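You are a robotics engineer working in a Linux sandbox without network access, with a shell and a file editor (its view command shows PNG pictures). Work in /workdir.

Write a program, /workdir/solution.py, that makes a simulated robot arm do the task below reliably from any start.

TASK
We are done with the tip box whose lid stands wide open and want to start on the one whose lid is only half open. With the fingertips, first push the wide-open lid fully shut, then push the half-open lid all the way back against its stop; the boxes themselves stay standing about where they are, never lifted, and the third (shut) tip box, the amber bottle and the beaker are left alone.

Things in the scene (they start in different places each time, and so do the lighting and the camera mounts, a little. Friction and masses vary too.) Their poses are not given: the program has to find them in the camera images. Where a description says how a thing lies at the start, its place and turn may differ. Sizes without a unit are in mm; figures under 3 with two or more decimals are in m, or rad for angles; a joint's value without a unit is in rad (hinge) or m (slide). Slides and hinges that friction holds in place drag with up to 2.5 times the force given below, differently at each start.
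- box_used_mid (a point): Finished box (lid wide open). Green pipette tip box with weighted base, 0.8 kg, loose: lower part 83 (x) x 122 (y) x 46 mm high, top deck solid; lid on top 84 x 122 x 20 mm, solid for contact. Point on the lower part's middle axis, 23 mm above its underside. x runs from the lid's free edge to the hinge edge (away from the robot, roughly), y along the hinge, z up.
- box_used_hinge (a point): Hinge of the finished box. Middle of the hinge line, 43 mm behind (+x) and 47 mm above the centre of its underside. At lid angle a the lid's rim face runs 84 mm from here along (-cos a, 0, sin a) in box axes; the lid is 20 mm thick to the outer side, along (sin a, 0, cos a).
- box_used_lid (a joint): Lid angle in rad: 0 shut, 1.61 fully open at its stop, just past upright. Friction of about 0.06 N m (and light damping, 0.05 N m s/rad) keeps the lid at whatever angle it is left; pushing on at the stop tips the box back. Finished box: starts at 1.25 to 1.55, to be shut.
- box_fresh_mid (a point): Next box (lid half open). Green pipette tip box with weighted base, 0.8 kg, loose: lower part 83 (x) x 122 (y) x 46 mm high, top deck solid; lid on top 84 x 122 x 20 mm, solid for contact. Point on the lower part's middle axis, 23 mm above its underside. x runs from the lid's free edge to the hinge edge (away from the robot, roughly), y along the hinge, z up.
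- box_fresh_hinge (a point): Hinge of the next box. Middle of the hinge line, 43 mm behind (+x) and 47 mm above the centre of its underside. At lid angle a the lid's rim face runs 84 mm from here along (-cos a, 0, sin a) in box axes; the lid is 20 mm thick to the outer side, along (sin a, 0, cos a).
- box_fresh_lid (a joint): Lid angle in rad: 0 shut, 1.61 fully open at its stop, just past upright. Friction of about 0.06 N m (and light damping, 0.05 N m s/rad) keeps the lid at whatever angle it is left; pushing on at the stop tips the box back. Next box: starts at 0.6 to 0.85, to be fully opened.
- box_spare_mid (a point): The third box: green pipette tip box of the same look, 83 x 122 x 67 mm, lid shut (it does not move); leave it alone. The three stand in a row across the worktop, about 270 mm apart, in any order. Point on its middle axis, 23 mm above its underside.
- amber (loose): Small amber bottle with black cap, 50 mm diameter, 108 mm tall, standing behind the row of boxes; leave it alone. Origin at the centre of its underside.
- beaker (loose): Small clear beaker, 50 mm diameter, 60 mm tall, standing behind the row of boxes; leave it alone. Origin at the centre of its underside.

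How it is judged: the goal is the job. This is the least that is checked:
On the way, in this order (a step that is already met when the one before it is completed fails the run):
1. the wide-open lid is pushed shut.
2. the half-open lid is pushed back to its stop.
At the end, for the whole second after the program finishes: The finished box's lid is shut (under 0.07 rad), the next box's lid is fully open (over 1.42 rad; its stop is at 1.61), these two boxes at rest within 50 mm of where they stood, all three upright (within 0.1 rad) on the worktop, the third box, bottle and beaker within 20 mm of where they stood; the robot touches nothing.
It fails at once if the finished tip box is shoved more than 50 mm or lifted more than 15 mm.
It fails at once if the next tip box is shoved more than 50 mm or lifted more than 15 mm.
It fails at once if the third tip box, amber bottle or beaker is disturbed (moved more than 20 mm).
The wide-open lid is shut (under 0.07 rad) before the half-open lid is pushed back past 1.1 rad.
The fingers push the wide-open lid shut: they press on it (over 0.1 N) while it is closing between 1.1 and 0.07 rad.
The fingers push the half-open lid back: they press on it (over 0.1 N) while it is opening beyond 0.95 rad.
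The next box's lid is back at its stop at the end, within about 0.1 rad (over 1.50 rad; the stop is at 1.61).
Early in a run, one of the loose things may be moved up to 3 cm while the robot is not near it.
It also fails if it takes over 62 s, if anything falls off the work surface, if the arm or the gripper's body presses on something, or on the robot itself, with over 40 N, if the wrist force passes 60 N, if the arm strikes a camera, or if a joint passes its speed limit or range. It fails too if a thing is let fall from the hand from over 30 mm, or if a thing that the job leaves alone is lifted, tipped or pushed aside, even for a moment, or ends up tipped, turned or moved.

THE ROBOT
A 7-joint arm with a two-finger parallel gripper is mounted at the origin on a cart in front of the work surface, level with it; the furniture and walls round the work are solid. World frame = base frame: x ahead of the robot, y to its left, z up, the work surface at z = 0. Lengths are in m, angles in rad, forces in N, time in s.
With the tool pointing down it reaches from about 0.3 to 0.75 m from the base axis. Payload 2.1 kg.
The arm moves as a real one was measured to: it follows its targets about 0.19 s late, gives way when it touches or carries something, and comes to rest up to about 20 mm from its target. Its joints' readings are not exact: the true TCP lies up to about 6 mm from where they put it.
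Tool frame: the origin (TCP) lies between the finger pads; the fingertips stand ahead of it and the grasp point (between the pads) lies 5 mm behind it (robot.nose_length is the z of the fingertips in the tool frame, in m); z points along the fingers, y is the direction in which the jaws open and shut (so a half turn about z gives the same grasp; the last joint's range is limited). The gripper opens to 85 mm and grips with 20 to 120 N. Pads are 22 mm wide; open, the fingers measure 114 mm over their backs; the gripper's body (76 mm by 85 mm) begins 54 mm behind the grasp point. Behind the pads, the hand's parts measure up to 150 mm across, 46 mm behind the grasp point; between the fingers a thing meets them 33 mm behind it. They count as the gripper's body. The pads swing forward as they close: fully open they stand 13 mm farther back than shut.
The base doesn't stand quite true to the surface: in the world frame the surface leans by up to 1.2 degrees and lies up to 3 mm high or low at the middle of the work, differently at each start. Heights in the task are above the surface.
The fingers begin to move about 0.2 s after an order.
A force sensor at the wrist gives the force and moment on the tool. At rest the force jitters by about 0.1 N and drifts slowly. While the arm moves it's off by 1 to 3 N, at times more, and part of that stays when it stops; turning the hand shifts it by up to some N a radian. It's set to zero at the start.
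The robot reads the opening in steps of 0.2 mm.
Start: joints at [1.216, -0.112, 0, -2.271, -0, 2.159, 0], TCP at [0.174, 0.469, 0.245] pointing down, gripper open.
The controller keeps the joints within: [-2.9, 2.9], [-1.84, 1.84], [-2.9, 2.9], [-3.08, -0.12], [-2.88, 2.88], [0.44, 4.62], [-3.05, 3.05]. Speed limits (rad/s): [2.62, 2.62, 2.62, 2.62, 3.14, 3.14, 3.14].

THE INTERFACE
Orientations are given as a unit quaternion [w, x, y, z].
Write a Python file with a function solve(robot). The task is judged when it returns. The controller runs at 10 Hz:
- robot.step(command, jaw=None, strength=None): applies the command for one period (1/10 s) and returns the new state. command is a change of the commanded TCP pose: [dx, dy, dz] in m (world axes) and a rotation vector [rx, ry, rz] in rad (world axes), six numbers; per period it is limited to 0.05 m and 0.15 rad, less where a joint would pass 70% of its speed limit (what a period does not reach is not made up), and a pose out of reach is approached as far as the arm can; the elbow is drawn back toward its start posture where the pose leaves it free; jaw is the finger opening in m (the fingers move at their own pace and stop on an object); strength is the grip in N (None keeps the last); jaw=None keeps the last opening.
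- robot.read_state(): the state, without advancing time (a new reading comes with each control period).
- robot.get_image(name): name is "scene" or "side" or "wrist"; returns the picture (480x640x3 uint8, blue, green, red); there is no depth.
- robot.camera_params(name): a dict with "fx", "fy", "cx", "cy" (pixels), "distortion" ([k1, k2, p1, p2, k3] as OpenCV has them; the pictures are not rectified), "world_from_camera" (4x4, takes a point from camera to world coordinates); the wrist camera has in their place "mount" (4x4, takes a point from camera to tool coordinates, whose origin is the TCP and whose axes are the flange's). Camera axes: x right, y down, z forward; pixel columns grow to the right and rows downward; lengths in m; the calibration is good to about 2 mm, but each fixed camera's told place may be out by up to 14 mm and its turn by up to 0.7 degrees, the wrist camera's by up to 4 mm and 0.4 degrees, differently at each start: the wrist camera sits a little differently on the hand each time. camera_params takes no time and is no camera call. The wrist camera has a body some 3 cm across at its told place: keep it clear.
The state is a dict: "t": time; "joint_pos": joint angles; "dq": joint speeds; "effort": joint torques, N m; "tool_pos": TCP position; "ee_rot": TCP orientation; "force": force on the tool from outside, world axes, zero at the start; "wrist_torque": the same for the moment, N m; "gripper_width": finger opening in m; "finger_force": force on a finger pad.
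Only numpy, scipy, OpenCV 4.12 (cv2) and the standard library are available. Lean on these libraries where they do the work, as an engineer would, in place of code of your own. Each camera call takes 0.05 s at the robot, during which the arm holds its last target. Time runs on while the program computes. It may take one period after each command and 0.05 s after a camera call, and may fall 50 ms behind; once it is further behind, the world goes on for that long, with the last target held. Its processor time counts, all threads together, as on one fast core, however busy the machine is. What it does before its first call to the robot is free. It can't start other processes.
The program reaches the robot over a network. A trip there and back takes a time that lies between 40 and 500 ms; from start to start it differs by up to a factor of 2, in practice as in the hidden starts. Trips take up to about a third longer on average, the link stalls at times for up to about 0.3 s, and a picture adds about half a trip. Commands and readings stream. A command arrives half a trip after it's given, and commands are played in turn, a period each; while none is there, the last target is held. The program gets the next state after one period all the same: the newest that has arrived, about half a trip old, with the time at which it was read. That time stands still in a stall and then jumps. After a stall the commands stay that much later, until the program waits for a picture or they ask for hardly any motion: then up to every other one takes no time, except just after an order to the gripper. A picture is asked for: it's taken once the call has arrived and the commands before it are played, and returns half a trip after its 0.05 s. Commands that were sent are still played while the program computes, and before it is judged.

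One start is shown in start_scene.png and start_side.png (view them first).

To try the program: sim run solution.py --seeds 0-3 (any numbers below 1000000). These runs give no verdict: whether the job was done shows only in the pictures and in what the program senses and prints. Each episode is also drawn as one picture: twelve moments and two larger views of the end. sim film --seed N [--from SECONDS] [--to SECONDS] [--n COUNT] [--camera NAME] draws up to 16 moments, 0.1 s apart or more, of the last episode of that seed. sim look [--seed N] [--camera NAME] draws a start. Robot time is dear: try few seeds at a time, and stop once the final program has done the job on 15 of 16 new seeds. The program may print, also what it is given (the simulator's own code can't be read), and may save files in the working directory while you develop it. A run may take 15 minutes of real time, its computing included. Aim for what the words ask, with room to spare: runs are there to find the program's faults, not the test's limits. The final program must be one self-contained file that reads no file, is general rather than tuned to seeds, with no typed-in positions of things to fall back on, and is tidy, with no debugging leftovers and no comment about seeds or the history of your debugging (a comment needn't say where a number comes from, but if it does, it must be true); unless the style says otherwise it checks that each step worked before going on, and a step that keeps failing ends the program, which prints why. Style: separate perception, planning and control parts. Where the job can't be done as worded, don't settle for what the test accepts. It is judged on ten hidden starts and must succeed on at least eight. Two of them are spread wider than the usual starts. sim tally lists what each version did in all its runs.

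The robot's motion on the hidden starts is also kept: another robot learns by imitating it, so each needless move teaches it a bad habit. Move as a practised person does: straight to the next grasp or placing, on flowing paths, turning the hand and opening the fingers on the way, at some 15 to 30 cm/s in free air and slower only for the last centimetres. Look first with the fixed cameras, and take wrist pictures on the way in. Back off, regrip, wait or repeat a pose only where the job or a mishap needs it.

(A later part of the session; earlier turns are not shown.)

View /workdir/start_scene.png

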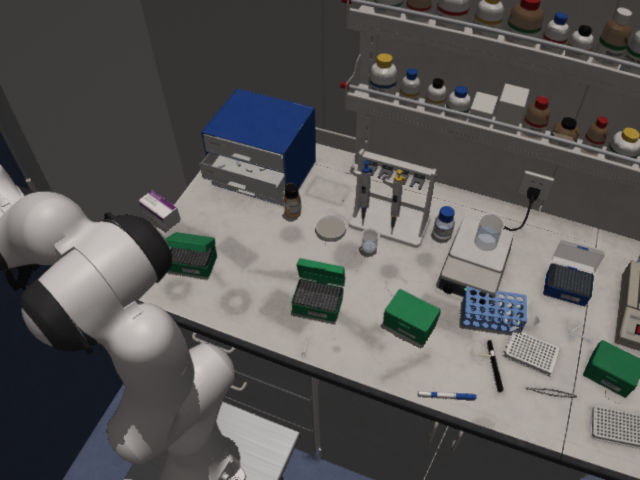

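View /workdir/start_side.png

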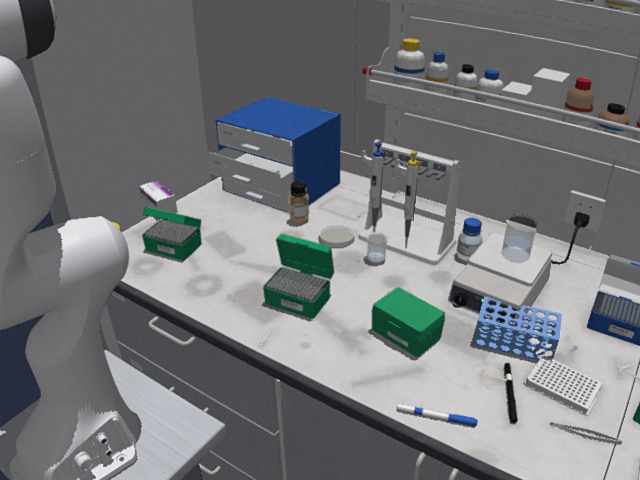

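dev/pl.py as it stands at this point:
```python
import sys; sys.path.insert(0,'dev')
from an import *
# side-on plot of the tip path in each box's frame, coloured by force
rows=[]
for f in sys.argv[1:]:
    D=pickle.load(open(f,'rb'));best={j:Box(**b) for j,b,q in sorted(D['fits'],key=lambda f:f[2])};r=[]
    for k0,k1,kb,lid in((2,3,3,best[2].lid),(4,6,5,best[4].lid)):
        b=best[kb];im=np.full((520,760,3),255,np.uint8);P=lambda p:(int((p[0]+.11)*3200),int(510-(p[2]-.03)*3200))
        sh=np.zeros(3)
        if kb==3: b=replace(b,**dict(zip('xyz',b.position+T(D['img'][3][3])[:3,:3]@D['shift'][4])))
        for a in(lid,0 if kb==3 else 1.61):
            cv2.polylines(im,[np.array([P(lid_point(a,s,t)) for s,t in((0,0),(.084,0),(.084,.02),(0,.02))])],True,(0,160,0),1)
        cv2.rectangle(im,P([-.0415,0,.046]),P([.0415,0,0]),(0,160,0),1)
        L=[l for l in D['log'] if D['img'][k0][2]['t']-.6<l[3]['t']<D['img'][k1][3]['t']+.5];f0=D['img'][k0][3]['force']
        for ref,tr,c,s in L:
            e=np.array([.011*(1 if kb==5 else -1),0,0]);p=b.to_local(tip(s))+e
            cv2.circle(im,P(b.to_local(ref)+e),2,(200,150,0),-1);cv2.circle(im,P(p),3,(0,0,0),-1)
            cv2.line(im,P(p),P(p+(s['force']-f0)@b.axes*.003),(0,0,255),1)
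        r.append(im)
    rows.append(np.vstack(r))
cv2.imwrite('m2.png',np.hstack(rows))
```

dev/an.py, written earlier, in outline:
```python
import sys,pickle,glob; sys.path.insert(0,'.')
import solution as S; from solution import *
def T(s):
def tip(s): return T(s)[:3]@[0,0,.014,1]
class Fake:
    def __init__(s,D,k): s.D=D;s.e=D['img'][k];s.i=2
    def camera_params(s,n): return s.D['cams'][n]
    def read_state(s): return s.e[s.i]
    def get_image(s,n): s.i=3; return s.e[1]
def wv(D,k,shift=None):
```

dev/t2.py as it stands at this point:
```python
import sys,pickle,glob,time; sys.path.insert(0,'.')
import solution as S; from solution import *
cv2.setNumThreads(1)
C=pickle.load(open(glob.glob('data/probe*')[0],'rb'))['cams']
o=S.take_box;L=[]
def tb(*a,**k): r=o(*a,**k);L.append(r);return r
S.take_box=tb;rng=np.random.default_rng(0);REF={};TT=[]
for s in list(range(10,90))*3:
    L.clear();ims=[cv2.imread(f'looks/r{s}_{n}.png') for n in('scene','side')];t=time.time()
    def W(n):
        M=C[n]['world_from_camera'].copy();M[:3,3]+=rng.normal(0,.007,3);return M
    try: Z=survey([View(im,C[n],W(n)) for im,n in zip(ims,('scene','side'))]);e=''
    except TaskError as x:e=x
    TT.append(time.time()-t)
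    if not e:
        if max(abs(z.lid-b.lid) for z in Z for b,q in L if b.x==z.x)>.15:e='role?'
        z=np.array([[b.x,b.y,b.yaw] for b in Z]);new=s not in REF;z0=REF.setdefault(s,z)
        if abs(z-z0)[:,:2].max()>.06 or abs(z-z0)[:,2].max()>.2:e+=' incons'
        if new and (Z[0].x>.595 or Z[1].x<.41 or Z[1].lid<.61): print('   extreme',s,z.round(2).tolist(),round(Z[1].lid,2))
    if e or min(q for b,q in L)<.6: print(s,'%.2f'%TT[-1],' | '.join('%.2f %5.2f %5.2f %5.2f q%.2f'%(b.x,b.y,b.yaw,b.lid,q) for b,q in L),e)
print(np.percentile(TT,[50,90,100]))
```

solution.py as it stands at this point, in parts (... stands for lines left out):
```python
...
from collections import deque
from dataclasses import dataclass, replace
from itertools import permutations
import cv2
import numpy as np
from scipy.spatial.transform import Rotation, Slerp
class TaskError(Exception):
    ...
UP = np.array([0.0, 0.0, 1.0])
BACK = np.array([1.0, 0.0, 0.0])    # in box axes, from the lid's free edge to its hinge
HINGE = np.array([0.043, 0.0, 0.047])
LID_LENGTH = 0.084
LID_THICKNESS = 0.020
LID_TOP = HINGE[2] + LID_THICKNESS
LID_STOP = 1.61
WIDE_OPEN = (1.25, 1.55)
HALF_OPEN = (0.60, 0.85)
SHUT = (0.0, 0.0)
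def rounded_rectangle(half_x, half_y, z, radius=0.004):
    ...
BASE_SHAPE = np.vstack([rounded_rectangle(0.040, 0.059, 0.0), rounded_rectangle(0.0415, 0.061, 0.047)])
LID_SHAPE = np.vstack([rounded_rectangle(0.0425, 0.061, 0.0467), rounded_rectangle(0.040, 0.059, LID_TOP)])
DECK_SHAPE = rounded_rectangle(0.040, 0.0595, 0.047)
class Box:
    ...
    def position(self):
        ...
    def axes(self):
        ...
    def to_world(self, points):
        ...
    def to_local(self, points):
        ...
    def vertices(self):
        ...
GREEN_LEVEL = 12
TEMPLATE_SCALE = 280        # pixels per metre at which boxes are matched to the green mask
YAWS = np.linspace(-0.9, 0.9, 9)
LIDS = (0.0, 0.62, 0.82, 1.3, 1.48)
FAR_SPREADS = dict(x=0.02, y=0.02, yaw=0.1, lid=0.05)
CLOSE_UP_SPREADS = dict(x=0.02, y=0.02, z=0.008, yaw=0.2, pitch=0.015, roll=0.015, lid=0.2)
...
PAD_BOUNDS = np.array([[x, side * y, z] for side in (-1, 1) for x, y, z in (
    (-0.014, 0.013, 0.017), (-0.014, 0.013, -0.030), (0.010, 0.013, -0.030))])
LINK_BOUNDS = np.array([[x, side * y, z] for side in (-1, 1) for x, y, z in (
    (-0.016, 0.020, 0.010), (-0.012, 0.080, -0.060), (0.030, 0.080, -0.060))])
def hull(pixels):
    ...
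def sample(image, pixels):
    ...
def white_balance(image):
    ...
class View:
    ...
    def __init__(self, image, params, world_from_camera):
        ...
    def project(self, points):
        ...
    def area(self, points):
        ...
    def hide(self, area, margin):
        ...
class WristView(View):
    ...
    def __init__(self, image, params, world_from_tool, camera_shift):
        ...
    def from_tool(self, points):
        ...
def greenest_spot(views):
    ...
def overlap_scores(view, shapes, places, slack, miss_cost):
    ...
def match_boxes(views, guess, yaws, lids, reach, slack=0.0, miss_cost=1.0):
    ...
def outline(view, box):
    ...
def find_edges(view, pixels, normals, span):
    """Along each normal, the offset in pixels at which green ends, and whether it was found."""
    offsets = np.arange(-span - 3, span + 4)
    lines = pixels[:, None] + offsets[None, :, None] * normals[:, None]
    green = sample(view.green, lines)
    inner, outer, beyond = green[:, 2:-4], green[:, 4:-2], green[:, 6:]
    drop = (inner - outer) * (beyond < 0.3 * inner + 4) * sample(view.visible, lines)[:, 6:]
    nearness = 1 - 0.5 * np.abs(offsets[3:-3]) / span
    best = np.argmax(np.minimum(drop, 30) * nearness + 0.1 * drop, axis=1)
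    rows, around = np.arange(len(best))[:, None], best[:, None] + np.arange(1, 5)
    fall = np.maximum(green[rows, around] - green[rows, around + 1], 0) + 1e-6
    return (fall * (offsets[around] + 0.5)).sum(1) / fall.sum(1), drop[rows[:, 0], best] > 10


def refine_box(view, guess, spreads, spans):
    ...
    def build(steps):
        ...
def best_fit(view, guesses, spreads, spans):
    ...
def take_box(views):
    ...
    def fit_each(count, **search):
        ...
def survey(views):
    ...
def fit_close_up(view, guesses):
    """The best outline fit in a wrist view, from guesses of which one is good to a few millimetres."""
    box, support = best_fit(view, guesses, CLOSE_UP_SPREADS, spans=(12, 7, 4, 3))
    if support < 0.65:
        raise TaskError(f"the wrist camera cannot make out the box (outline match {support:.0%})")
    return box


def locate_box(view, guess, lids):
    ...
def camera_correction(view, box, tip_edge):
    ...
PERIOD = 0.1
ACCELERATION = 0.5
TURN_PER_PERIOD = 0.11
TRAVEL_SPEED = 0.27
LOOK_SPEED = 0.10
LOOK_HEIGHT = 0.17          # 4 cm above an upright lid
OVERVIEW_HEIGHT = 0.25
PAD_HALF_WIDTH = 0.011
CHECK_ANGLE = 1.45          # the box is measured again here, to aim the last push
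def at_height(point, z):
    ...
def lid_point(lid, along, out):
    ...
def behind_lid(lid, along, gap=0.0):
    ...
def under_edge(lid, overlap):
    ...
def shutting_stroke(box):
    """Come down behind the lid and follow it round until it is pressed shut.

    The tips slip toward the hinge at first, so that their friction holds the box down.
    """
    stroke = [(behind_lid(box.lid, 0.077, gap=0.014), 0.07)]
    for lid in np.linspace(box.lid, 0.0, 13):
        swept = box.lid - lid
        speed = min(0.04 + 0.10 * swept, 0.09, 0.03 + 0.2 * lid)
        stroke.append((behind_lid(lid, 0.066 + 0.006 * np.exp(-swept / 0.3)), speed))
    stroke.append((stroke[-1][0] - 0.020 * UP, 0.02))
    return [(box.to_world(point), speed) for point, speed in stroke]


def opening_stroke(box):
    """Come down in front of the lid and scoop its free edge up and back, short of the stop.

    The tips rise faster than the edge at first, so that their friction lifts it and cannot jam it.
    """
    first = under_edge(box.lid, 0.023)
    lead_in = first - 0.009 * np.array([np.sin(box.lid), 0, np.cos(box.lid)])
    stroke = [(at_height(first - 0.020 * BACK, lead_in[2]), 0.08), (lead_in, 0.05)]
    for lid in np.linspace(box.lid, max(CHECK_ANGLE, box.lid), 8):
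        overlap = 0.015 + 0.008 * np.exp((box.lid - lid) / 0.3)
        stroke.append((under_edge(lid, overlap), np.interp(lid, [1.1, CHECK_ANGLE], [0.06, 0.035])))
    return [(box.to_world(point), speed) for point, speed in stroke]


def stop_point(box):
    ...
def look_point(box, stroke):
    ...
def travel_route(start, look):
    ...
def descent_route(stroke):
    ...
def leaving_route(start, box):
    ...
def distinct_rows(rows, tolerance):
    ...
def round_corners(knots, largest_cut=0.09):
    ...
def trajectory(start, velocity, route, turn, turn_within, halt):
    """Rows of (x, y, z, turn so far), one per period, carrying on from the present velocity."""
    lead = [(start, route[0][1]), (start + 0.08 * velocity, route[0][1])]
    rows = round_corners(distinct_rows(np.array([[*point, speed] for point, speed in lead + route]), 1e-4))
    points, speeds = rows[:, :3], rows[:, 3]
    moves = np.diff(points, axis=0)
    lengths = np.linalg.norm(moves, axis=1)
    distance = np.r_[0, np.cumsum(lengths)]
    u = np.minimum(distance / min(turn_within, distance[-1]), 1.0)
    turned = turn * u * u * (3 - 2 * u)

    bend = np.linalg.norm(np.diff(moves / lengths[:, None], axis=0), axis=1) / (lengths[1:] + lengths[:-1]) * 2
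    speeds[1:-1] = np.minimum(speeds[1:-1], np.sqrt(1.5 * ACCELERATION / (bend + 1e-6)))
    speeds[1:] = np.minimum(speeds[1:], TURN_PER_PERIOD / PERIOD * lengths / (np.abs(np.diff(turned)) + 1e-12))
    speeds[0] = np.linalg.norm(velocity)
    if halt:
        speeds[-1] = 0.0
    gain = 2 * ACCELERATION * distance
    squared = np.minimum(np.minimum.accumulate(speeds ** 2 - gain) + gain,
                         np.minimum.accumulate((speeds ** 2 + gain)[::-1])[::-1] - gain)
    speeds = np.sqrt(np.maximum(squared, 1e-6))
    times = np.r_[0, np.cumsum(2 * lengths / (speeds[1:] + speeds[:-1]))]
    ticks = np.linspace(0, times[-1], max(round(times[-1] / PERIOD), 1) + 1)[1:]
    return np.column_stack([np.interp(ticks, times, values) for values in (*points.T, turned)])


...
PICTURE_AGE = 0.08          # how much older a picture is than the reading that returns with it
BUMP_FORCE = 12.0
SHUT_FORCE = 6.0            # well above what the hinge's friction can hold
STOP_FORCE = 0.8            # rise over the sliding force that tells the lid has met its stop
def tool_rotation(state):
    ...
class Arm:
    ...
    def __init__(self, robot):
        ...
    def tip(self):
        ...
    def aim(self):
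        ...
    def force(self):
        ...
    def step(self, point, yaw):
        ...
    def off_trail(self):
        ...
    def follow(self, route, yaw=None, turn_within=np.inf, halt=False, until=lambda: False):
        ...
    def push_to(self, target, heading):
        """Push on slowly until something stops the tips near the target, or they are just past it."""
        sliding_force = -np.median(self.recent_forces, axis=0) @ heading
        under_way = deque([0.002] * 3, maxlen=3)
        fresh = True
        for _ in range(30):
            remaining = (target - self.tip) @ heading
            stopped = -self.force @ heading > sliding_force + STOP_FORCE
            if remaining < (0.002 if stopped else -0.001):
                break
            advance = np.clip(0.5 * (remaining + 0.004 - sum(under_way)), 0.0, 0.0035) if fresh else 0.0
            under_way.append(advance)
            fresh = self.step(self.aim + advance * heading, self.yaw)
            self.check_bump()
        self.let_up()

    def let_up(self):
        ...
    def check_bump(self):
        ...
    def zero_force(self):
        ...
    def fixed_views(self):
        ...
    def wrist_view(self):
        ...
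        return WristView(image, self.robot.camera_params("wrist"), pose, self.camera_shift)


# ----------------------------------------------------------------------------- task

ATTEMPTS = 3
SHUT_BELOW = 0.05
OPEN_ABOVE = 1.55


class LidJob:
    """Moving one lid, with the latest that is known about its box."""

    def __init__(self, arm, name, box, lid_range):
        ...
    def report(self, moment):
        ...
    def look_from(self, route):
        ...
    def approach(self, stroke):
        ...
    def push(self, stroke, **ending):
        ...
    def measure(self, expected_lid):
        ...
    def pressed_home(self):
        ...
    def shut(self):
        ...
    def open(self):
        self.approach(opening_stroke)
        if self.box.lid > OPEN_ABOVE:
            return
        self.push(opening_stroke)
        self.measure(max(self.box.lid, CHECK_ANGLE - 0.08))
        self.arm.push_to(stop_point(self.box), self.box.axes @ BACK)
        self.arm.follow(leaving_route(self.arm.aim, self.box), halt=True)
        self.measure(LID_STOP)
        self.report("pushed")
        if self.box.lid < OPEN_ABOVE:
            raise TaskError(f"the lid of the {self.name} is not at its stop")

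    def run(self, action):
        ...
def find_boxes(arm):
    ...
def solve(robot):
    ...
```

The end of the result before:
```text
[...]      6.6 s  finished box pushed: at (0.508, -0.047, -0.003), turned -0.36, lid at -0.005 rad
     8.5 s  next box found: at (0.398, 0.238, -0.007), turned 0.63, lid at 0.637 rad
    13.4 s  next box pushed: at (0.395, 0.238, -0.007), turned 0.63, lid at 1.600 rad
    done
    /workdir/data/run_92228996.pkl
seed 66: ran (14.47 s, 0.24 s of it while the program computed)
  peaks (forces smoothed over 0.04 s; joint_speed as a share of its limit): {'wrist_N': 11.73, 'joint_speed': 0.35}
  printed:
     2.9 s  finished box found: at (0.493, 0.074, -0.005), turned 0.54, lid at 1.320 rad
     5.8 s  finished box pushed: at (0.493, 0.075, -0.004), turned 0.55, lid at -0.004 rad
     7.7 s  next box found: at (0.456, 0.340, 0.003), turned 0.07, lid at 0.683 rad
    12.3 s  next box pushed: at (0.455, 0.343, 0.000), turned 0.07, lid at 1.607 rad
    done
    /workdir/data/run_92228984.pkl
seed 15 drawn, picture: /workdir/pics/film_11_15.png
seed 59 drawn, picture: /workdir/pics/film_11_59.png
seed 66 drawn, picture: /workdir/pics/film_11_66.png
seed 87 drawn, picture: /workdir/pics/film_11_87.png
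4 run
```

```bash
cd /workdir; F="data/run_92228982.pkl data/run_92229019.pkl data/run_92228996.pkl data/run_92228984.pkl"; python3 dev/pl.py $F; python3 dev/an.py q $F | cut -c1-230; cat > dev/t6.py <<'E'
import sys; sys.path.insert(0,'dev')
from an import *
for f in sys.argv[1:]:
    D=pickle.load(open(f,'rb'));best={j:Box(**b) for j,b,q in sorted(D['fits'],key=lambda f:f[2])};b=best[5]
    st=fit_close_up(wv(D,7),[best[6]]);v=wv(D,5)
    print(f,'shift',(D['shift'][4]*1e3).round(1),'near lid %.3f tip %.3f pitch %.3f  static lid %.3f pitch %.3f'%(b.lid,np.arccos((.032-b.to_local(v.from_tool(np.array([0,0,.014])))[0])/.084),b.pitch,st.lid,st.pitch))
    print(' '.join('%.1f/%.1f'%((stop_point(b)-tip(s))@b.axes[:,0]*1e3,-(s['force']-D['img'][4][3]['force'])@b.axes[:,0]) for r,t,c,s in D['log'] if s['t']>D['img'][5][2]['t']-.4))
E
python3 dev/t6.py $F data/run_922260{30,23,73,09}.pkl
```

View /workdir/m2.png

View /workdir/m1.png

```text
data/run_92228982.pkl [(2, 1.0), (2, 1.0), (2, 1.0), (2, 1.0), (3, 1.0), (4, 0.98), (4, 0.98), (4, 0.98), (4, 0.98), (5, 0.97), (6, 0.87)] [(0.0, 0.12), (0.12, 0.28), (2.23, 2.4), (5.4, 5.57), (7.57, 7.72), (10.22, 10.43), (12.23,
data/run_92229019.pkl [(2, 0.94), (2, 0.94), (2, 0.94), (2, 0.94), (3, 0.98), (4, 0.64), (4, 0.62), (4, 0.62), (4, 0.66), (5, 0.73), (6, 0.89)] [(0.0, 0.12), (0.12, 0.27), (3.83, 3.98), (6.88, 7.04), (8.64, 8.8), (11.6, 11.76), (1
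data/run_92228996.pkl [(2, 0.99), (2, 0.99), (2, 1.0), (2, 1.0), (3, 0.98), (4, 0.95), (4, 0.95), (4, 0.95), (4, 0.95), (5, 0.86), (6, 0.87)] [(0.0, 0.1), (0.1, 0.22), (3.37, 3.48), (6.43, 6.56), (8.36, 8.48), (11.33, 11.45), (13.
data/run_92228984.pkl [(2, 0.99), (2, 0.98), (2, 0.99), (2, 0.99), (3, 0.97), (4, 0.96), (4, 0.96), (4, 0.96), (4, 0.96), (5, 0.71), (6, 0.85)] [(0.0, 0.09), (0.09, 0.2), (2.74, 2.86), (5.66, 5.78), (7.58, 7.68), (10.38, 10.5), (1
data/run_92228982.pkl shift [-5.3 -1.5 -4.1] near lid 1.324 tip 1.344 pitch 0.008  static lid 1.594 pitch 0.006
39.5/1.4 35.1/1.0 31.0/1.2 27.0/1.0 16.3/1.2 14.6/1.6 12.9/1.2 10.5/1.3 7.5/1.8 4.2/1.5 1.3/1.9 -0.6/2.9 -0.8/3.0 -0.7/2.7 -0.1/0.5 1.4/-1.0 6.3/-0.3 12.3/-0.2 15.9/0.6 18.4/-0.3 20.7/-0.3 23.1/-0.2
data/run_92229019.pkl shift [0. 0. 0.] near lid 1.282 tip 1.318 pitch -0.008  static lid 1.575 pitch -0.025
39.2/0.3 35.3/0.1 31.3/-0.1 27.4/0.1 18.0/0.2 16.2/0.6 14.4/0.5 11.7/0.4 8.4/0.5 5.2/1.5 3.4/1.7 2.1/1.5 0.9/1.5 -0.1/1.5 -1.0/1.1 -0.9/1.3 0.3/0.8 5.5/1.1 11.6/-0.6 15.2/-0.2 16.2/-0.2 17.4/-0.0 19.0/-0.8
data/run_92228996.pkl shift [-1.  -0.9 -2.6] near lid 1.323 tip 1.343 pitch 0.007  static lid 1.597 pitch 0.007
35.6/0.5 31.5/1.3 27.6/1.0 23.6/1.2 15.6/0.6 13.2/0.7 10.8/0.4 8.0/1.0 4.7/0.8 1.8/0.8 -0.2/0.5 -1.3/1.7 -1.3/1.7 -1.1/1.8 -0.9/0.4 0.5/-1.0 5.4/0.2 11.1/-0.5 14.5/-0.2 17.2/-0.6 19.8/-0.2 22.4/0.0
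data/run_92228984.pkl shift [-2.3 -3.2 -3. ] near lid 1.296 tip 1.328 pitch -0.010  static lid 1.608 pitch -0.010
38.0/0.5 33.5/-0.2 29.2/-0.4 25.0/0.1 17.0/-0.4 14.9/0.5 12.7/0.3 9.9/0.1 6.6/0.7 3.4/-0.1 1.1/1.2 1.0/2.1 1.3/1.1 1.6/-1.0 3.4/-1.9 8.6/-1.0 14.5/-0.4 18.2/-0.6 19.3/-0.4 20.3/-0.4 21.5/-0.9
data/run_92226030.pkl shift [ 0.6 -3.  -3.1] near lid 1.345 tip 1.363 pitch -0.004  static lid 1.597 pitch -0.008
41.7/1.9 36.7/2.1 31.9/1.6 27.1/2.2 23.2/2.1 14.7/1.5 13.0/1.9 11.5/1.9 9.4/2.1 6.7/1.8 3.9/2.1 1.4/2.3 -0.2/2.2 -0.8/2.4 -1.0/2.4 -1.2/2.8 -1.4/2.6 -1.6/2.6 -1.5/2.4 -0.9/2.4 3.2/0.1 9.3/0.2 13.9/0.9 16.2/0.3 18.1/0.7 20.2/1.0
data/run_92226023.pkl shift [-0.6 -1.4 -3.7] near lid 1.301 tip 1.319 pitch 0.003  static lid 1.601 pitch -0.001
38.4/2.2 34.3/2.1 30.4/1.8 26.6/1.7 18.7/1.9 17.0/1.9 15.5/2.4 13.3/2.0 10.5/2.1 7.5/2.0 4.4/2.0 1.6/2.4 -0.2/2.0 -1.1/2.4 -1.5/2.5 -1.7/2.4 -1.6/2.8 -0.8/2.2 3.7/-0.2 10.3/0.2 15.6/0.4 17.4/0.6 17.9/0.2 19.0/0.5
data/run_92226073.pkl shift [ 1.   0.2 -3.4] near lid 1.303 tip 1.330 pitch 0.013  static lid 1.594 pitch 0.016
39.9/1.7 35.3/1.6 30.8/2.0 26.6/2.0 17.4/1.7 15.8/1.6 14.3/1.9 12.1/1.5 9.3/1.7 6.3/1.4 3.4/1.7 1.0/1.8 -0.7/1.9 -0.9/2.8 -0.8/2.9 -0.9/2.7 -0.9/2.9 -0.8/2.5 0.1/0.3 4.2/0.2 11.0/0.3 16.1/0.7 17.8/1.1 19.1/1.1 20.9/0.6
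data/run_92226009.pkl shift [-1.3 -2.9 -0.2] near lid 1.393 tip 1.413 pitch -0.012  static lid 1.602 pitch -0.020
31.7/0.7 26.9/1.1 22.4/0.4 18.2/0.9 10.4/0.4 8.5/0.5 6.6/0.7 4.4/0.6 2.2/0.6 0.5/0.7 -0.4/1.5 -0.3/1.4 -0.4/1.6 -0.4/1.7 -0.4/1.7 -0.3/1.3 0.5/-0.6 5.0/-1.0 11.8/-0.9 16.3/-0.4 18.3/-0.4 20.1/-0.6 22.0/-0.9
```

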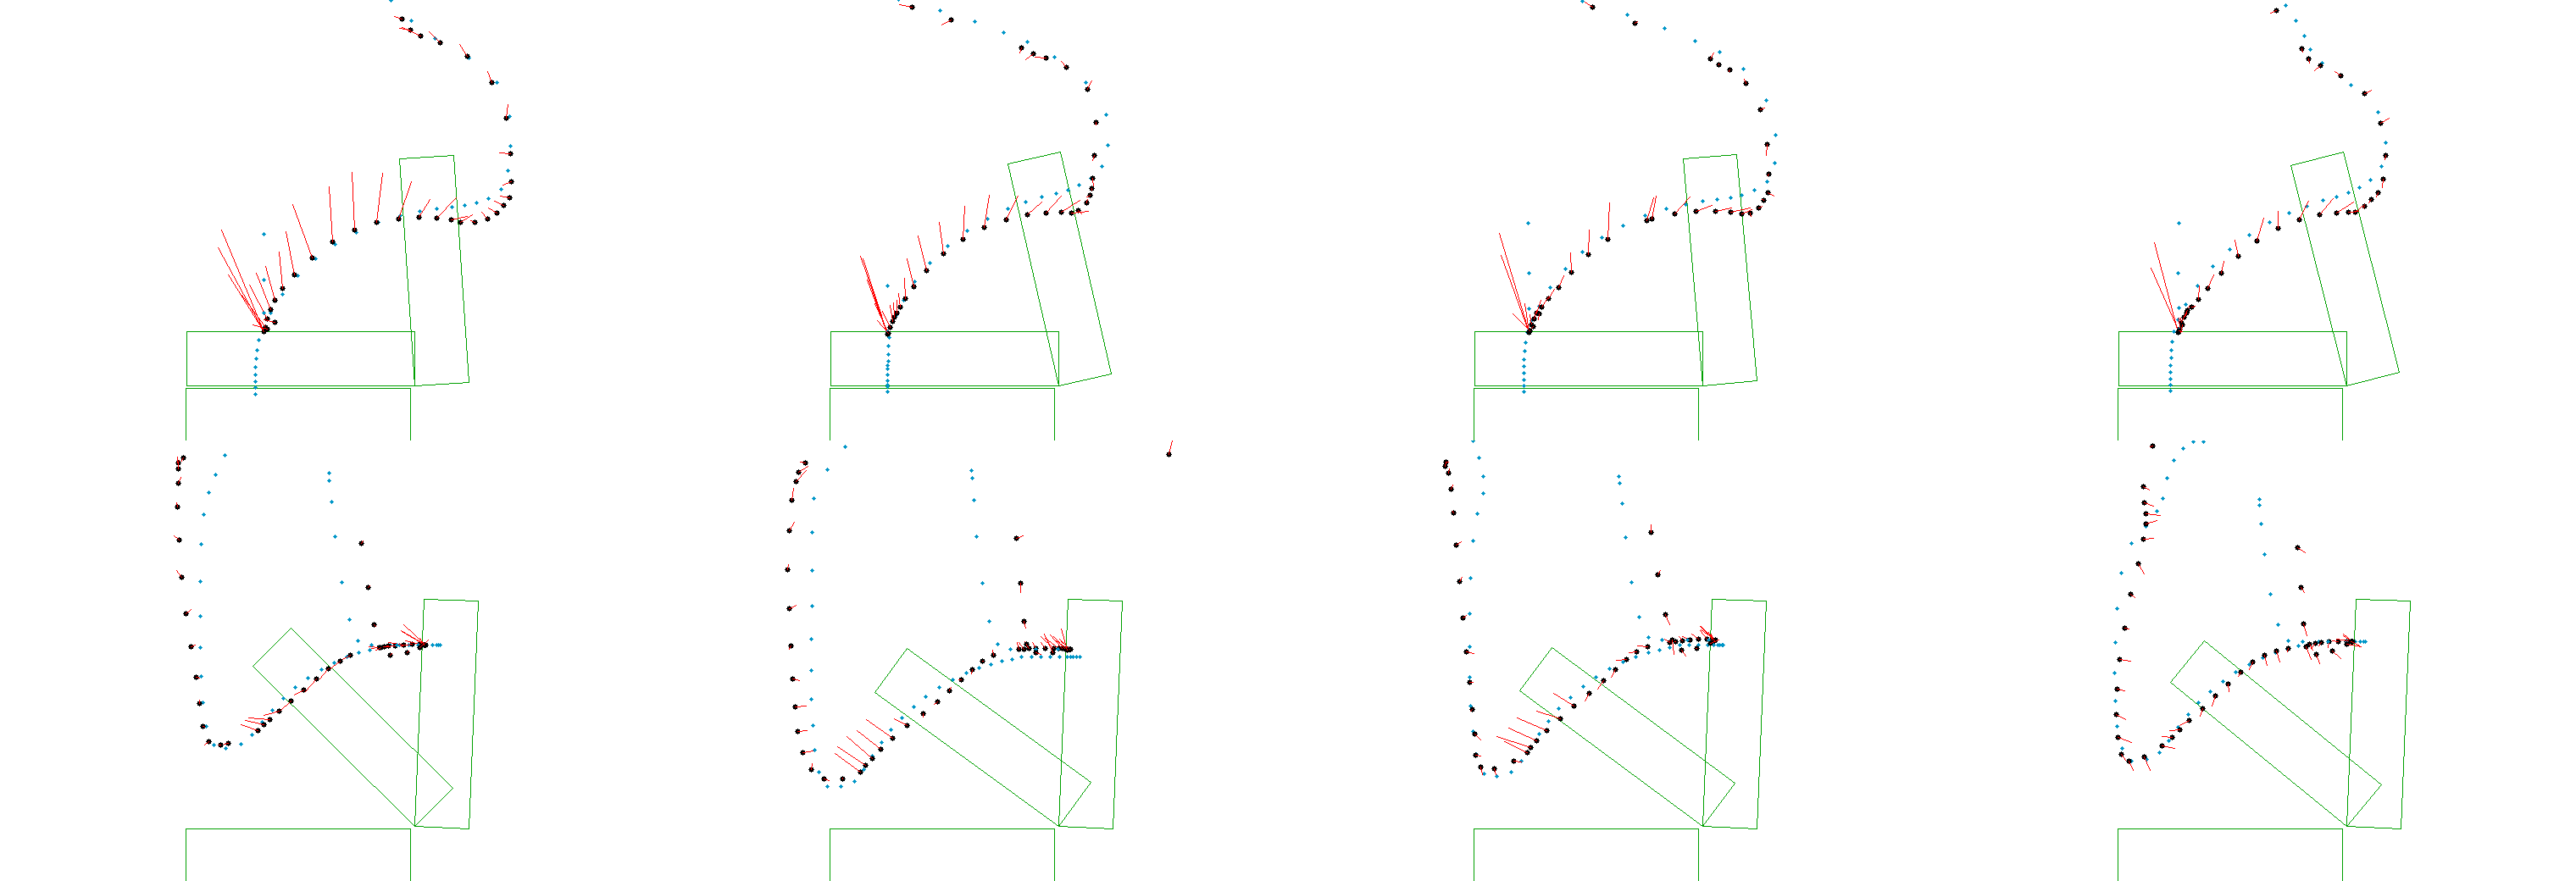

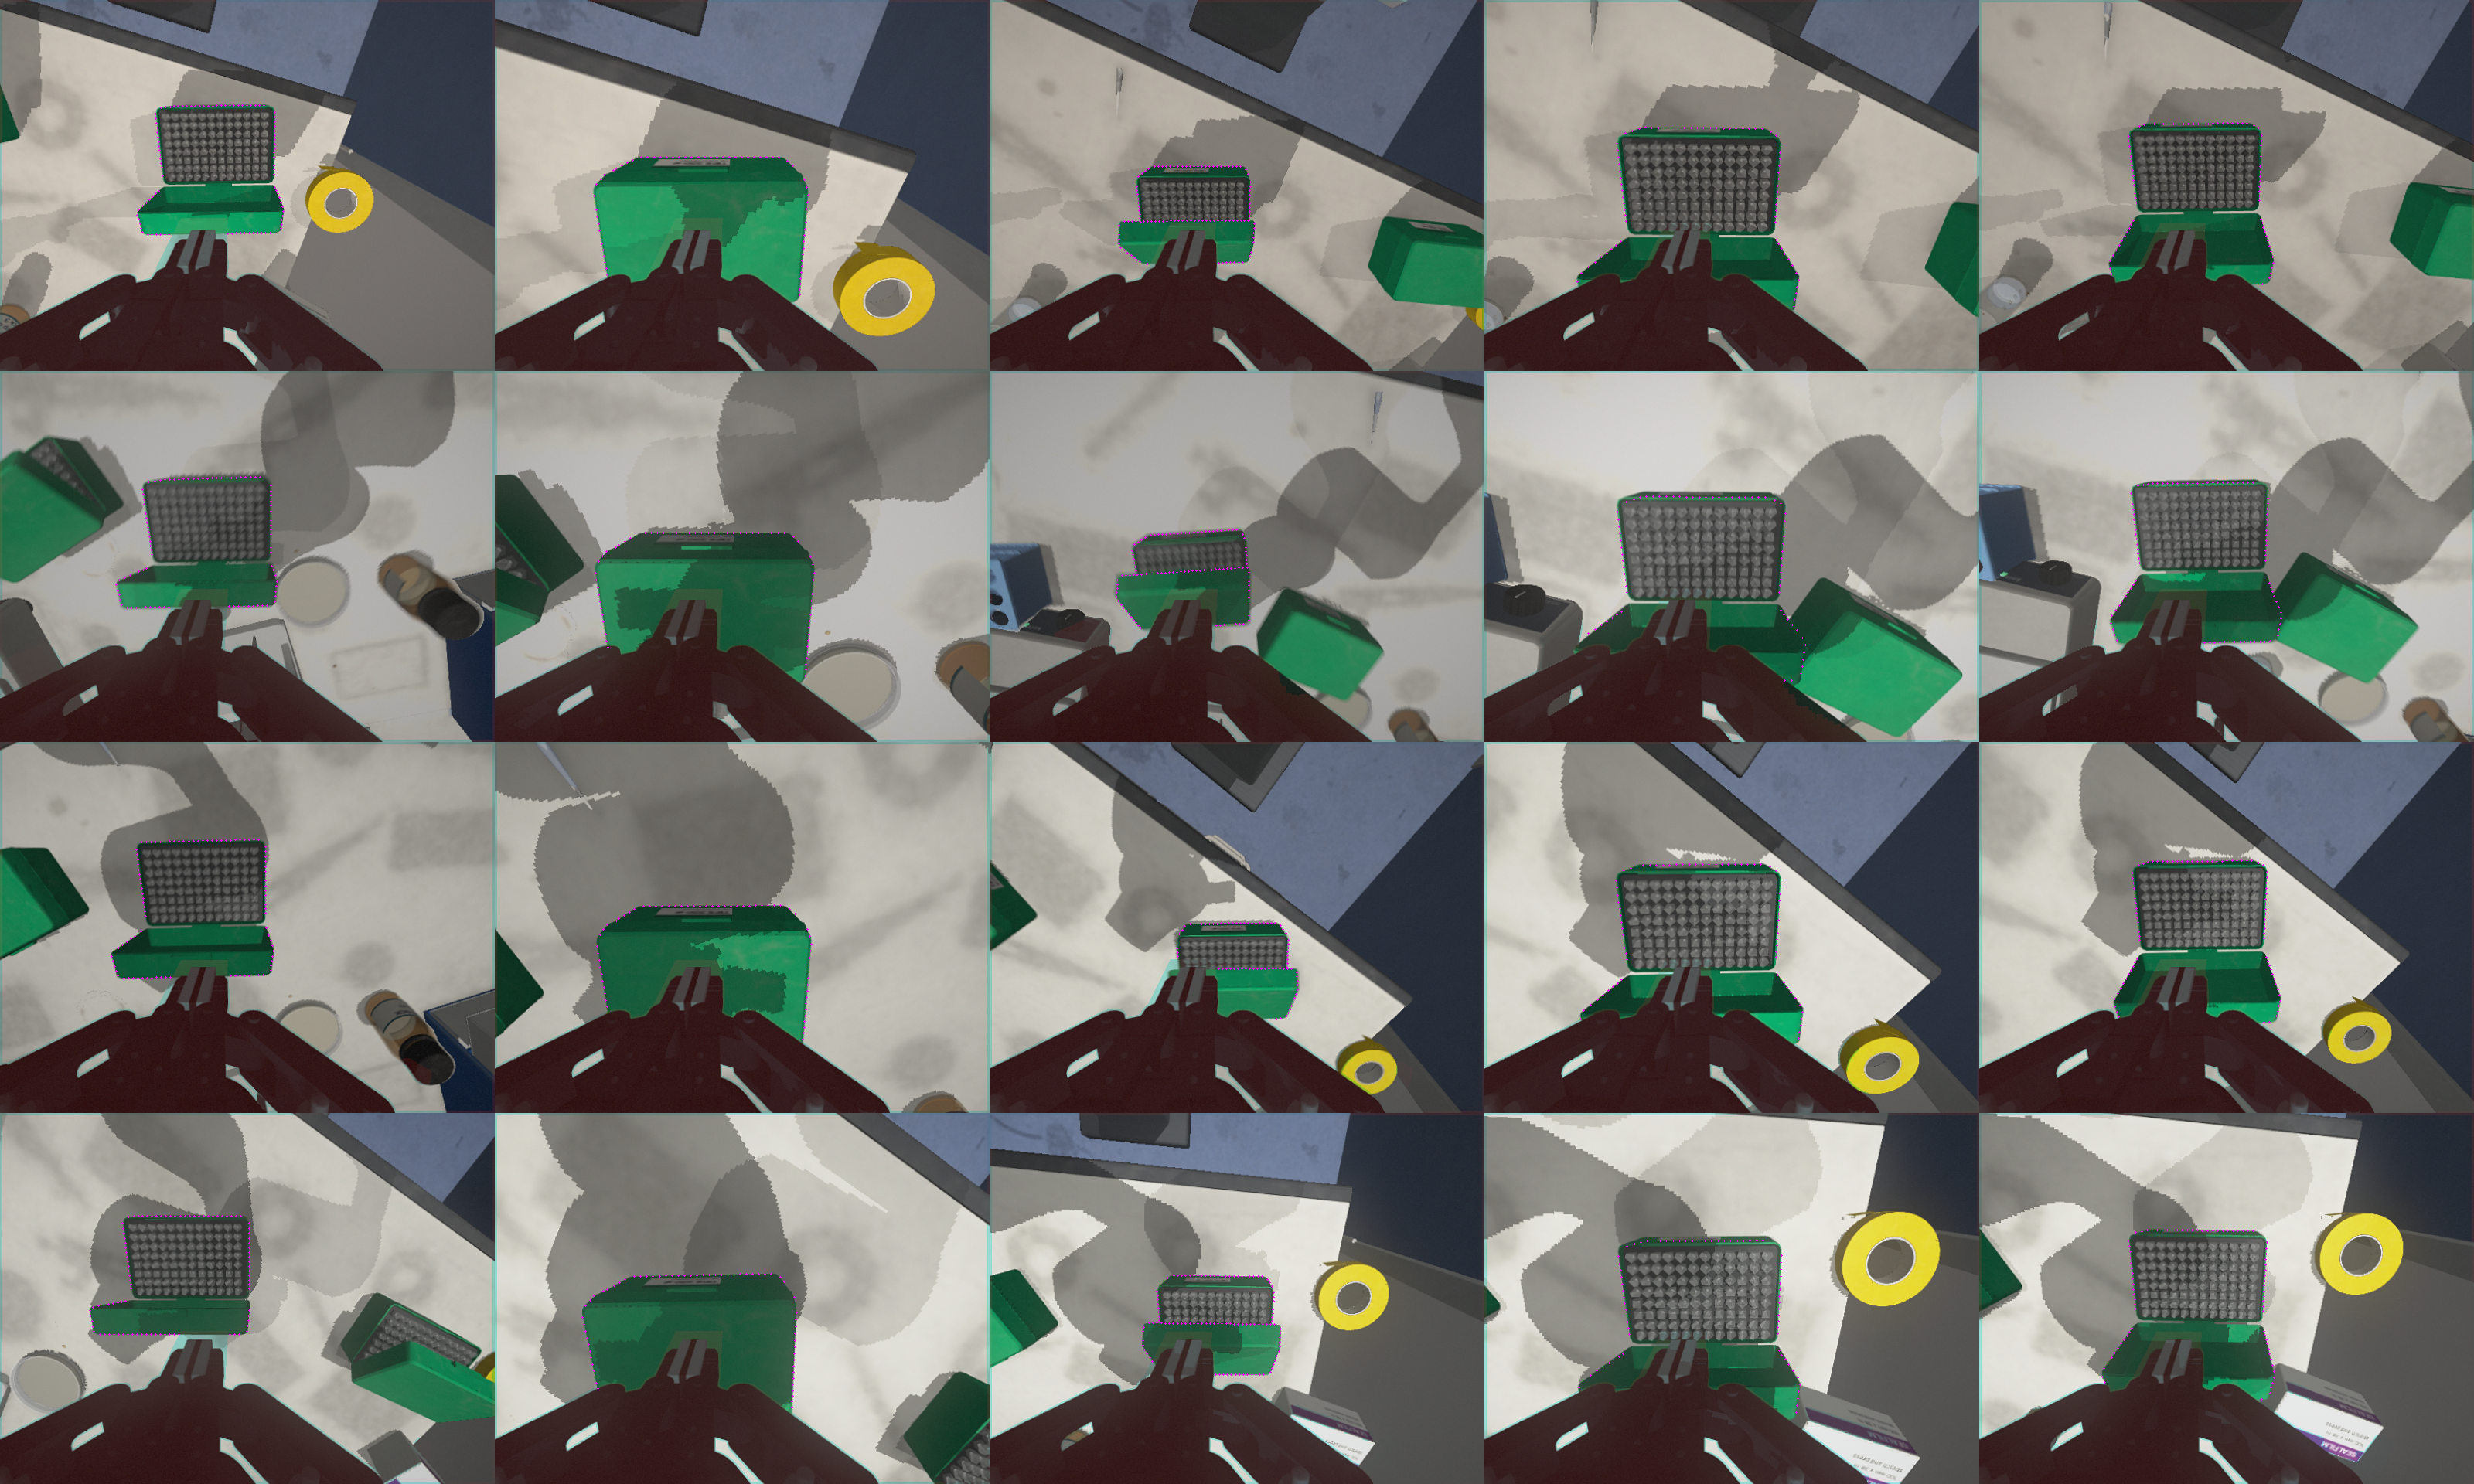

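```bash
cd /workdir; cat > dev/t7.py <<'E'
import sys; sys.path.insert(0,'dev')
from an import *
Ds=[pickle.load(open(f,'rb')) for f in sorted(glob.glob('data/run_922[23][6-9]*')+glob.glob('data/run_9223*'))]
def mk(cap,lim,thr):
  def find_edges(view, pixels, normals, span):
    offsets = np.arange(-span - 3, span + 4)
    lines = pixels[:, None] + offsets[None, :, None] * normals[:, None]
    green = sample(view.green, lines)
    c=np.minimum(green,cap)
    inner, outer, beyond = c[:, 2:-4], c[:, 4:-2], c[:, 6:]
    drop = (inner - outer) * (beyond < lim) * sample(view.visible, lines)[:, 6:]
    nearness = 1 - 0.5 * np.abs(offsets[3:-3]) / span
    best = np.argmax(np.minimum(drop, 20) * nearness + 0.1 * drop, axis=1)
    rows, around = np.arange(len(best))[:, None], best[:, None] + np.arange(1, 5)
    fall = np.maximum(c[rows, around] - c[rows, around + 1], 0) + 1e-6
    return (fall * (offsets[around] + 0.5)).sum(1) / fall.sum(1), drop[rows[:, 0], best] > thr
  return find_edges
VS=[{k:wv(D,k) for k in range(2,8)} for D in Ds]
for name,fe in [('old',S.find_edges)]+[(a,mk(*a)) for a in((999,8,10),(999,6,7),(999,5,6),(60,6,7),(40,6,7))]:
    S.find_edges=fe;R=[]
    for D,V in zip(Ds,VS):
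        best={j:Box(**b) for j,b,q in sorted(D['fits'],key=lambda f:f[2])};best[7]=best[6]
        F={k:refine_box(V[k],replace(best[k],x=best[k].x+.002,lid={3:0,5:1.37,6:1.61,7:1.61}.get(k,best[k].lid),pitch=0,roll=0),CLOSE_UP_SPREADS,(12,7,4,3)) for k in V}
        b=F[5][0];R.append([F[k][1] for k in V]+[F[3][0].lid,np.arccos((.032-b.to_local(V[5].from_tool(np.array([0,0,.014])))[0])/.084)-b.lid,F[6][0].lid,F[7][0].lid,F[4][0].z-b.z])
    R=np.array(R);print(name,'min support',R[:,:6].min(0).round(2),'mean',R[:,:6].mean(0).round(2));print(R[:,6:].T.round(3))
D=pickle.load(open('data/run_92229019.pkl','rb'))
for r,t,c,s in D['log']:
    if 6<s['t']<7.5: print(round(s['t'],2),r,tip(s),s['force'].round(1))
v=wv(D,3);print(camera_correction(v,Box(**[b for j,b,q in D['fits'] if j==3][0]),np.array([-.011,0,.014])))
v=wv(D,5);print(v.green[150:175,260].round(0))
E
python3 dev/t7.py
```

```text
old min support [0.94 0.95 0.63 0.73 0.85 0.75] mean [0.98 0.97 0.92 0.85 0.87 0.85]
[[-0.02  -0.007 -0.015  0.015 -0.006 -0.007 -0.012 -0.006]
 [ 0.02   0.018  0.018  0.027  0.019  0.022  0.02   0.036]
 [ 1.585  1.604  1.591  1.614  1.603  1.597  1.606  1.561]
 [ 1.588  1.601  1.589  1.609  1.602  1.557  1.603  1.554]
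 [-0.    -0.002 -0.001 -0.006 -0.001  0.001 -0.001 -0.005]]
(999, 8, 10) min support [0.93 0.95 0.62 0.73 0.84 0.78] mean [0.98 0.97 0.92 0.86 0.86 0.85]
[[-0.02  -0.007 -0.015  0.015 -0.006 -0.007 -0.012 -0.006]
 [ 0.02   0.018  0.018  0.027  0.019  0.022  0.02   0.005]
 [ 1.585  1.604  1.591  1.614  1.603  1.596  1.606  1.566]
 [ 1.587  1.601  1.589  1.609  1.602  1.6    1.603  1.561]
 [-0.    -0.002 -0.001 -0.006 -0.001  0.001 -0.001 -0.005]]
(999, 6, 7) min support [0.93 0.95 0.75 0.73 0.85 0.78] mean [0.98 0.97 0.94 0.86 0.86 0.86]
[[-0.02  -0.007 -0.015  0.015 -0.006 -0.007 -0.012 -0.006]
 [ 0.02   0.018  0.018  0.027  0.019  0.022  0.021  0.005]
 [ 1.585  1.604  1.591  1.614  1.604  1.598  1.606  1.569]
 [ 1.588  1.601  1.589  1.61   1.603  1.6    1.603  1.592]
 [-0.    -0.002 -0.001 -0.006 -0.001  0.001 -0.001 -0.004]]
(999, 5, 6) min support [0.93 0.95 0.75 0.73 0.83 0.8 ] mean [0.98 0.97 0.94 0.87 0.86 0.86]
[[-0.02  -0.007 -0.015  0.015 -0.006 -0.007 -0.012 -0.006]
 [ 0.02   0.017  0.018  0.027  0.019  0.022  0.02   0.005]
 [ 1.585  1.604  1.591  1.617  1.604  1.598  1.606  1.569]
 [ 1.588  1.601  1.589  1.61   1.603  1.6    1.604  1.593]
 [-0.    -0.002 -0.001 -0.006 -0.001  0.001 -0.001 -0.004]]
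(60, 6, 7) min support [0.95 0.93 0.75 0.73 0.84 0.79] mean [0.98 0.97 0.93 0.86 0.86 0.86]
[[-0.021 -0.015 -0.02   0.015 -0.009 -0.008 -0.014 -0.006]
 [ 0.02   0.018  0.019  0.028  0.02   0.022  0.021  0.006]
 [ 1.588  1.607  1.594  1.62   1.606  1.599  1.608  1.569]
 [ 1.59   1.604  1.592  1.613  1.607  1.602  1.606  1.592]
 [-0.    -0.002 -0.001 -0.006 -0.001  0.001 -0.001 -0.004]]
(40, 6, 7) min support [0.94 0.92 0.72 0.72 0.81 0.8 ] mean [0.99 0.96 0.93 0.87 0.86 0.86]
[[-0.02  -0.015 -0.019  0.012 -0.011 -0.011 -0.013 -0.008]
 [ 0.02   0.02   0.02   0.029  0.021  0.023  0.022  0.006]
 [ 1.589  1.607  1.596  1.621  1.605  1.6    1.608  1.577]
 [ 1.591  1.604  1.593  1.613  1.606  1.602  1.607  1.594]
 [ 0.    -0.002 -0.001 -0.005 -0.     0.001 -0.001 -0.003]]
6.08 [ 0.6072 -0.0917  0.0609] [ 0.6212 -0.0928  0.0856] [-0.2  1.7  4.9]
6.18 [ 0.6069 -0.0916  0.0577] [ 0.6165 -0.0916  0.0798] [0.1 1.6 4. ]
6.28 [ 0.6068 -0.0916  0.0548] [ 0.6135 -0.0909  0.0752] [0.9 1.6 3.1]
6.38 [ 0.6067 -0.0915  0.052 ] [ 0.6116 -0.091   0.0722] [0.5 0.9 2.2]
6.48 [ 0.6067 -0.0915  0.0495] [ 0.6101 -0.0918  0.0701] [0.7 0.9 2.1]
6.58 [ 0.6066 -0.0915  0.0471] [ 0.6089 -0.0926  0.0684] [0.5 0.7 2.3]
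6.68 [ 0.6066 -0.0915  0.0449] [ 0.608  -0.0931  0.0667] [0.4 1.  2.6]
6.78 [ 0.6066 -0.0915  0.0427] [ 0.6072 -0.0931  0.0647] [-0.1  1.6  2.5]
6.88 [ 0.6066 -0.0915  0.0411] [ 0.6064 -0.0928  0.0625] [-0.9  1.3  4.2]
7.14 [ 0.6066 -0.0915  0.0434] [ 0.6063 -0.0928  0.0622] [-2.6  1.4 10.2]
7.24 [ 0.6066 -0.0915  0.0507] [ 0.6063 -0.0928  0.0622] [-2.4  1.1  9.8]
7.34 [ 0.6066 -0.0915  0.063 ] [ 0.6064 -0.0928  0.0623] [-1.9  0.9  7.1]
7.44 [ 0.6066 -0.0915  0.0801] [ 0.6064 -0.0928  0.0625] [-0.7  0.8  2.1]
[-0.0018 -0.0034  0.0007]
[ 0.  0.  0.  0.  0.  2.  1.  0.  0.  0.  7. 13. 26. 54. 73. 69. 55. 35. 15.  0.  0.  0.  0.  0.  0.]
```

```bash
cd /workdir; python3 - <<'E'
s=open('solution.py').read()
def rep(a,b):
    global s
    assert a in s,a
    s=s.replace(a,b)
rep("(beyond < 0.3 * inner + 4)","(beyond < GREEN_LEVEL / 2)");rep("np.minimum(drop, 30)","np.minimum(drop, 20)");rep("best] > 10","best] > 7")
rep("if support < 0.65:","if support < 0.6:")
rep("stroke[-1][0] - 0.020 * UP, 0.02)","stroke[-1][0] - 0.032 * UP, 0.03)");rep("0.03 + 0.2 * lid","0.035 + 0.2 * lid")
i=s.index("    first = under_edge(box.lid, 0.023)");j=s.index("    return [(box.to_world",i)
s=s[:i]+'''    start = box.lid - 0.07
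    stroke = [(under_edge(start, 0.028) - 0.016 * BACK, 0.08)]
    for lid in np.linspace(start, max(CHECK_ANGLE, box.lid), 10):
        overlap = np.interp(lid, [start, box.lid + 0.25], [0.028, 0.015])
        stroke.append((under_edge(lid, overlap), np.interp(lid, [1.1, CHECK_ANGLE], [0.06, 0.035])))
'''+s[j:]
rep("min(turn_within, distance[-1])","min(turn_within, 0.85 * distance[-1])")
rep("(0.002 if stopped","(0.004 if stopped")
rep("OPEN_ABOVE = 1.55","OPEN_ABOVE = 1.54")
rep("CHECK_ANGLE - 0.08","CHECK_ANGLE - 0.12")
open('solution.py','w').write(s)
E
python3 dev/t2.py | grep -v extreme; cat solution.py dev/wrap.py > dev/logged.py; sim run dev/logged.py --seeds 15,59,20
```

```text
66 0.33 0.49  0.07  0.55  1.29 q0.96 | 0.49 -0.22  0.09 -0.05 q0.99 | 0.45  0.32  0.06  0.01 q0.70 role?
80 0.33 0.47  0.13  0.52  0.82 q0.92 | 0.54 -0.21 -0.16 -0.04 q0.99 | 0.41  0.35 -0.28  1.24 q0.60 
87 0.33 0.44  0.04  0.41  0.79 q0.99 | 0.54 -0.33 -0.26 -0.11 q0.93 | 0.39  0.32  0.19  1.50 q0.58 
24 0.32 0.50  0.11  0.06  0.83 q0.97 | 0.55 -0.26 -0.20 -0.04 q1.00 | 0.47  0.35 -0.50  0.63 q0.58 role? incons
80 0.33 0.47  0.12  0.52  0.82 q0.93 | 0.53 -0.22 -0.16 -0.05 q1.00 | 0.39  0.34 -0.28  1.24 q0.60 
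87 0.33 0.44  0.04  0.41  0.79 q0.99 | 0.55 -0.33 -0.26 -0.11 q0.96 | 0.38  0.32  0.20  1.50 q0.59 
66 0.33 0.49  0.08  0.55  1.29 q0.96 | 0.49 -0.21  0.09 -0.04 q1.00 | 0.45  0.32  0.06 -0.01 q0.62 role?
80 0.33 0.48  0.11  0.52  0.82 q0.93 | 0.55 -0.23 -0.16 -0.05 q0.98 | 0.42  0.33 -0.28  1.24 q0.60 
87 0.33 0.44  0.04  0.41  0.79 q0.99 | 0.54 -0.32 -0.23 -0.06 q0.95 | 0.38  0.34  0.19  1.50 q0.58 
[0.22432053 0.23320491 0.34009576]
seed 15: ran (15.9 s, 0.35 s of it while the program computed)
  peaks (forces smoothed over 0.04 s; joint_speed as a share of its limit): {'wrist_N': 12.33, 'joint_speed': 0.35}
  printed:
     4.0 s  finished box found: at (0.618, -0.095, -0.006), turned -0.27, lid at 1.348 rad
     6.9 s  finished box pushed: at (0.616, -0.091, -0.004), turned -0.27, lid at -0.005 rad
     8.6 s  next box found: at (0.553, -0.250, -0.013), turned 0.24, lid at 0.604 rad
    13.6 s  next box pushed: at (0.551, -0.248, -0.008), turned 0.24, lid at 1.590 rad
    done
    /workdir/data/run_92230688.pkl
seed 59: ran (15.51 s, 0.29 s of it while the program computed)
  peaks (forces smoothed over 0.04 s; joint_speed as a share of its limit): {'wrist_N': 13.25, 'joint_speed': 0.22}
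  printed:
     3.5 s  finished box found: at (0.507, -0.048, -0.004), turned -0.36, lid at 1.481 rad
     6.4 s  finished box pushed: at (0.508, -0.047, -0.003), turned -0.36, lid at -0.008 rad
     8.4 s  next box found: at (0.398, 0.237, -0.007), turned 0.63, lid at 0.634 rad
    13.3 s  next box pushed: at (0.396, 0.238, -0.008), turned 0.63, lid at 1.596 rad
    done
    /workdir/data/run_92230674.pkl
seed 20: ran (15.5 s, 0.3 s of it while the program computed)
  peaks (forces smoothed over 0.04 s; joint_speed as a share of its limit): {'wrist_N': 12.1, 'joint_speed': 0.25}
  printed:
     3.7 s  finished box found: at (0.601, -0.032, -0.001), turned 0.21, lid at 1.453 rad
     6.8 s  finished box pushed: at (0.603, -0.031, -0.001), turned 0.21, lid at -0.007 rad
     8.3 s  next box found: at (0.599, -0.229, -0.001), turned -0.50, lid at 0.605 rad
    13.3 s  next box pushed: at (0.599, -0.230, -0.002), turned -0.51, lid at 1.588 rad
    done
    /workdir/data/run_92230673.pkl
seed 15 drawn, picture: /workdir/pics/film_14_15.png
seed 20 drawn, picture: /workdir/pics/film_14_20.png
seed 59 drawn, picture: /workdir/pics/film_14_59.png
3 run
```

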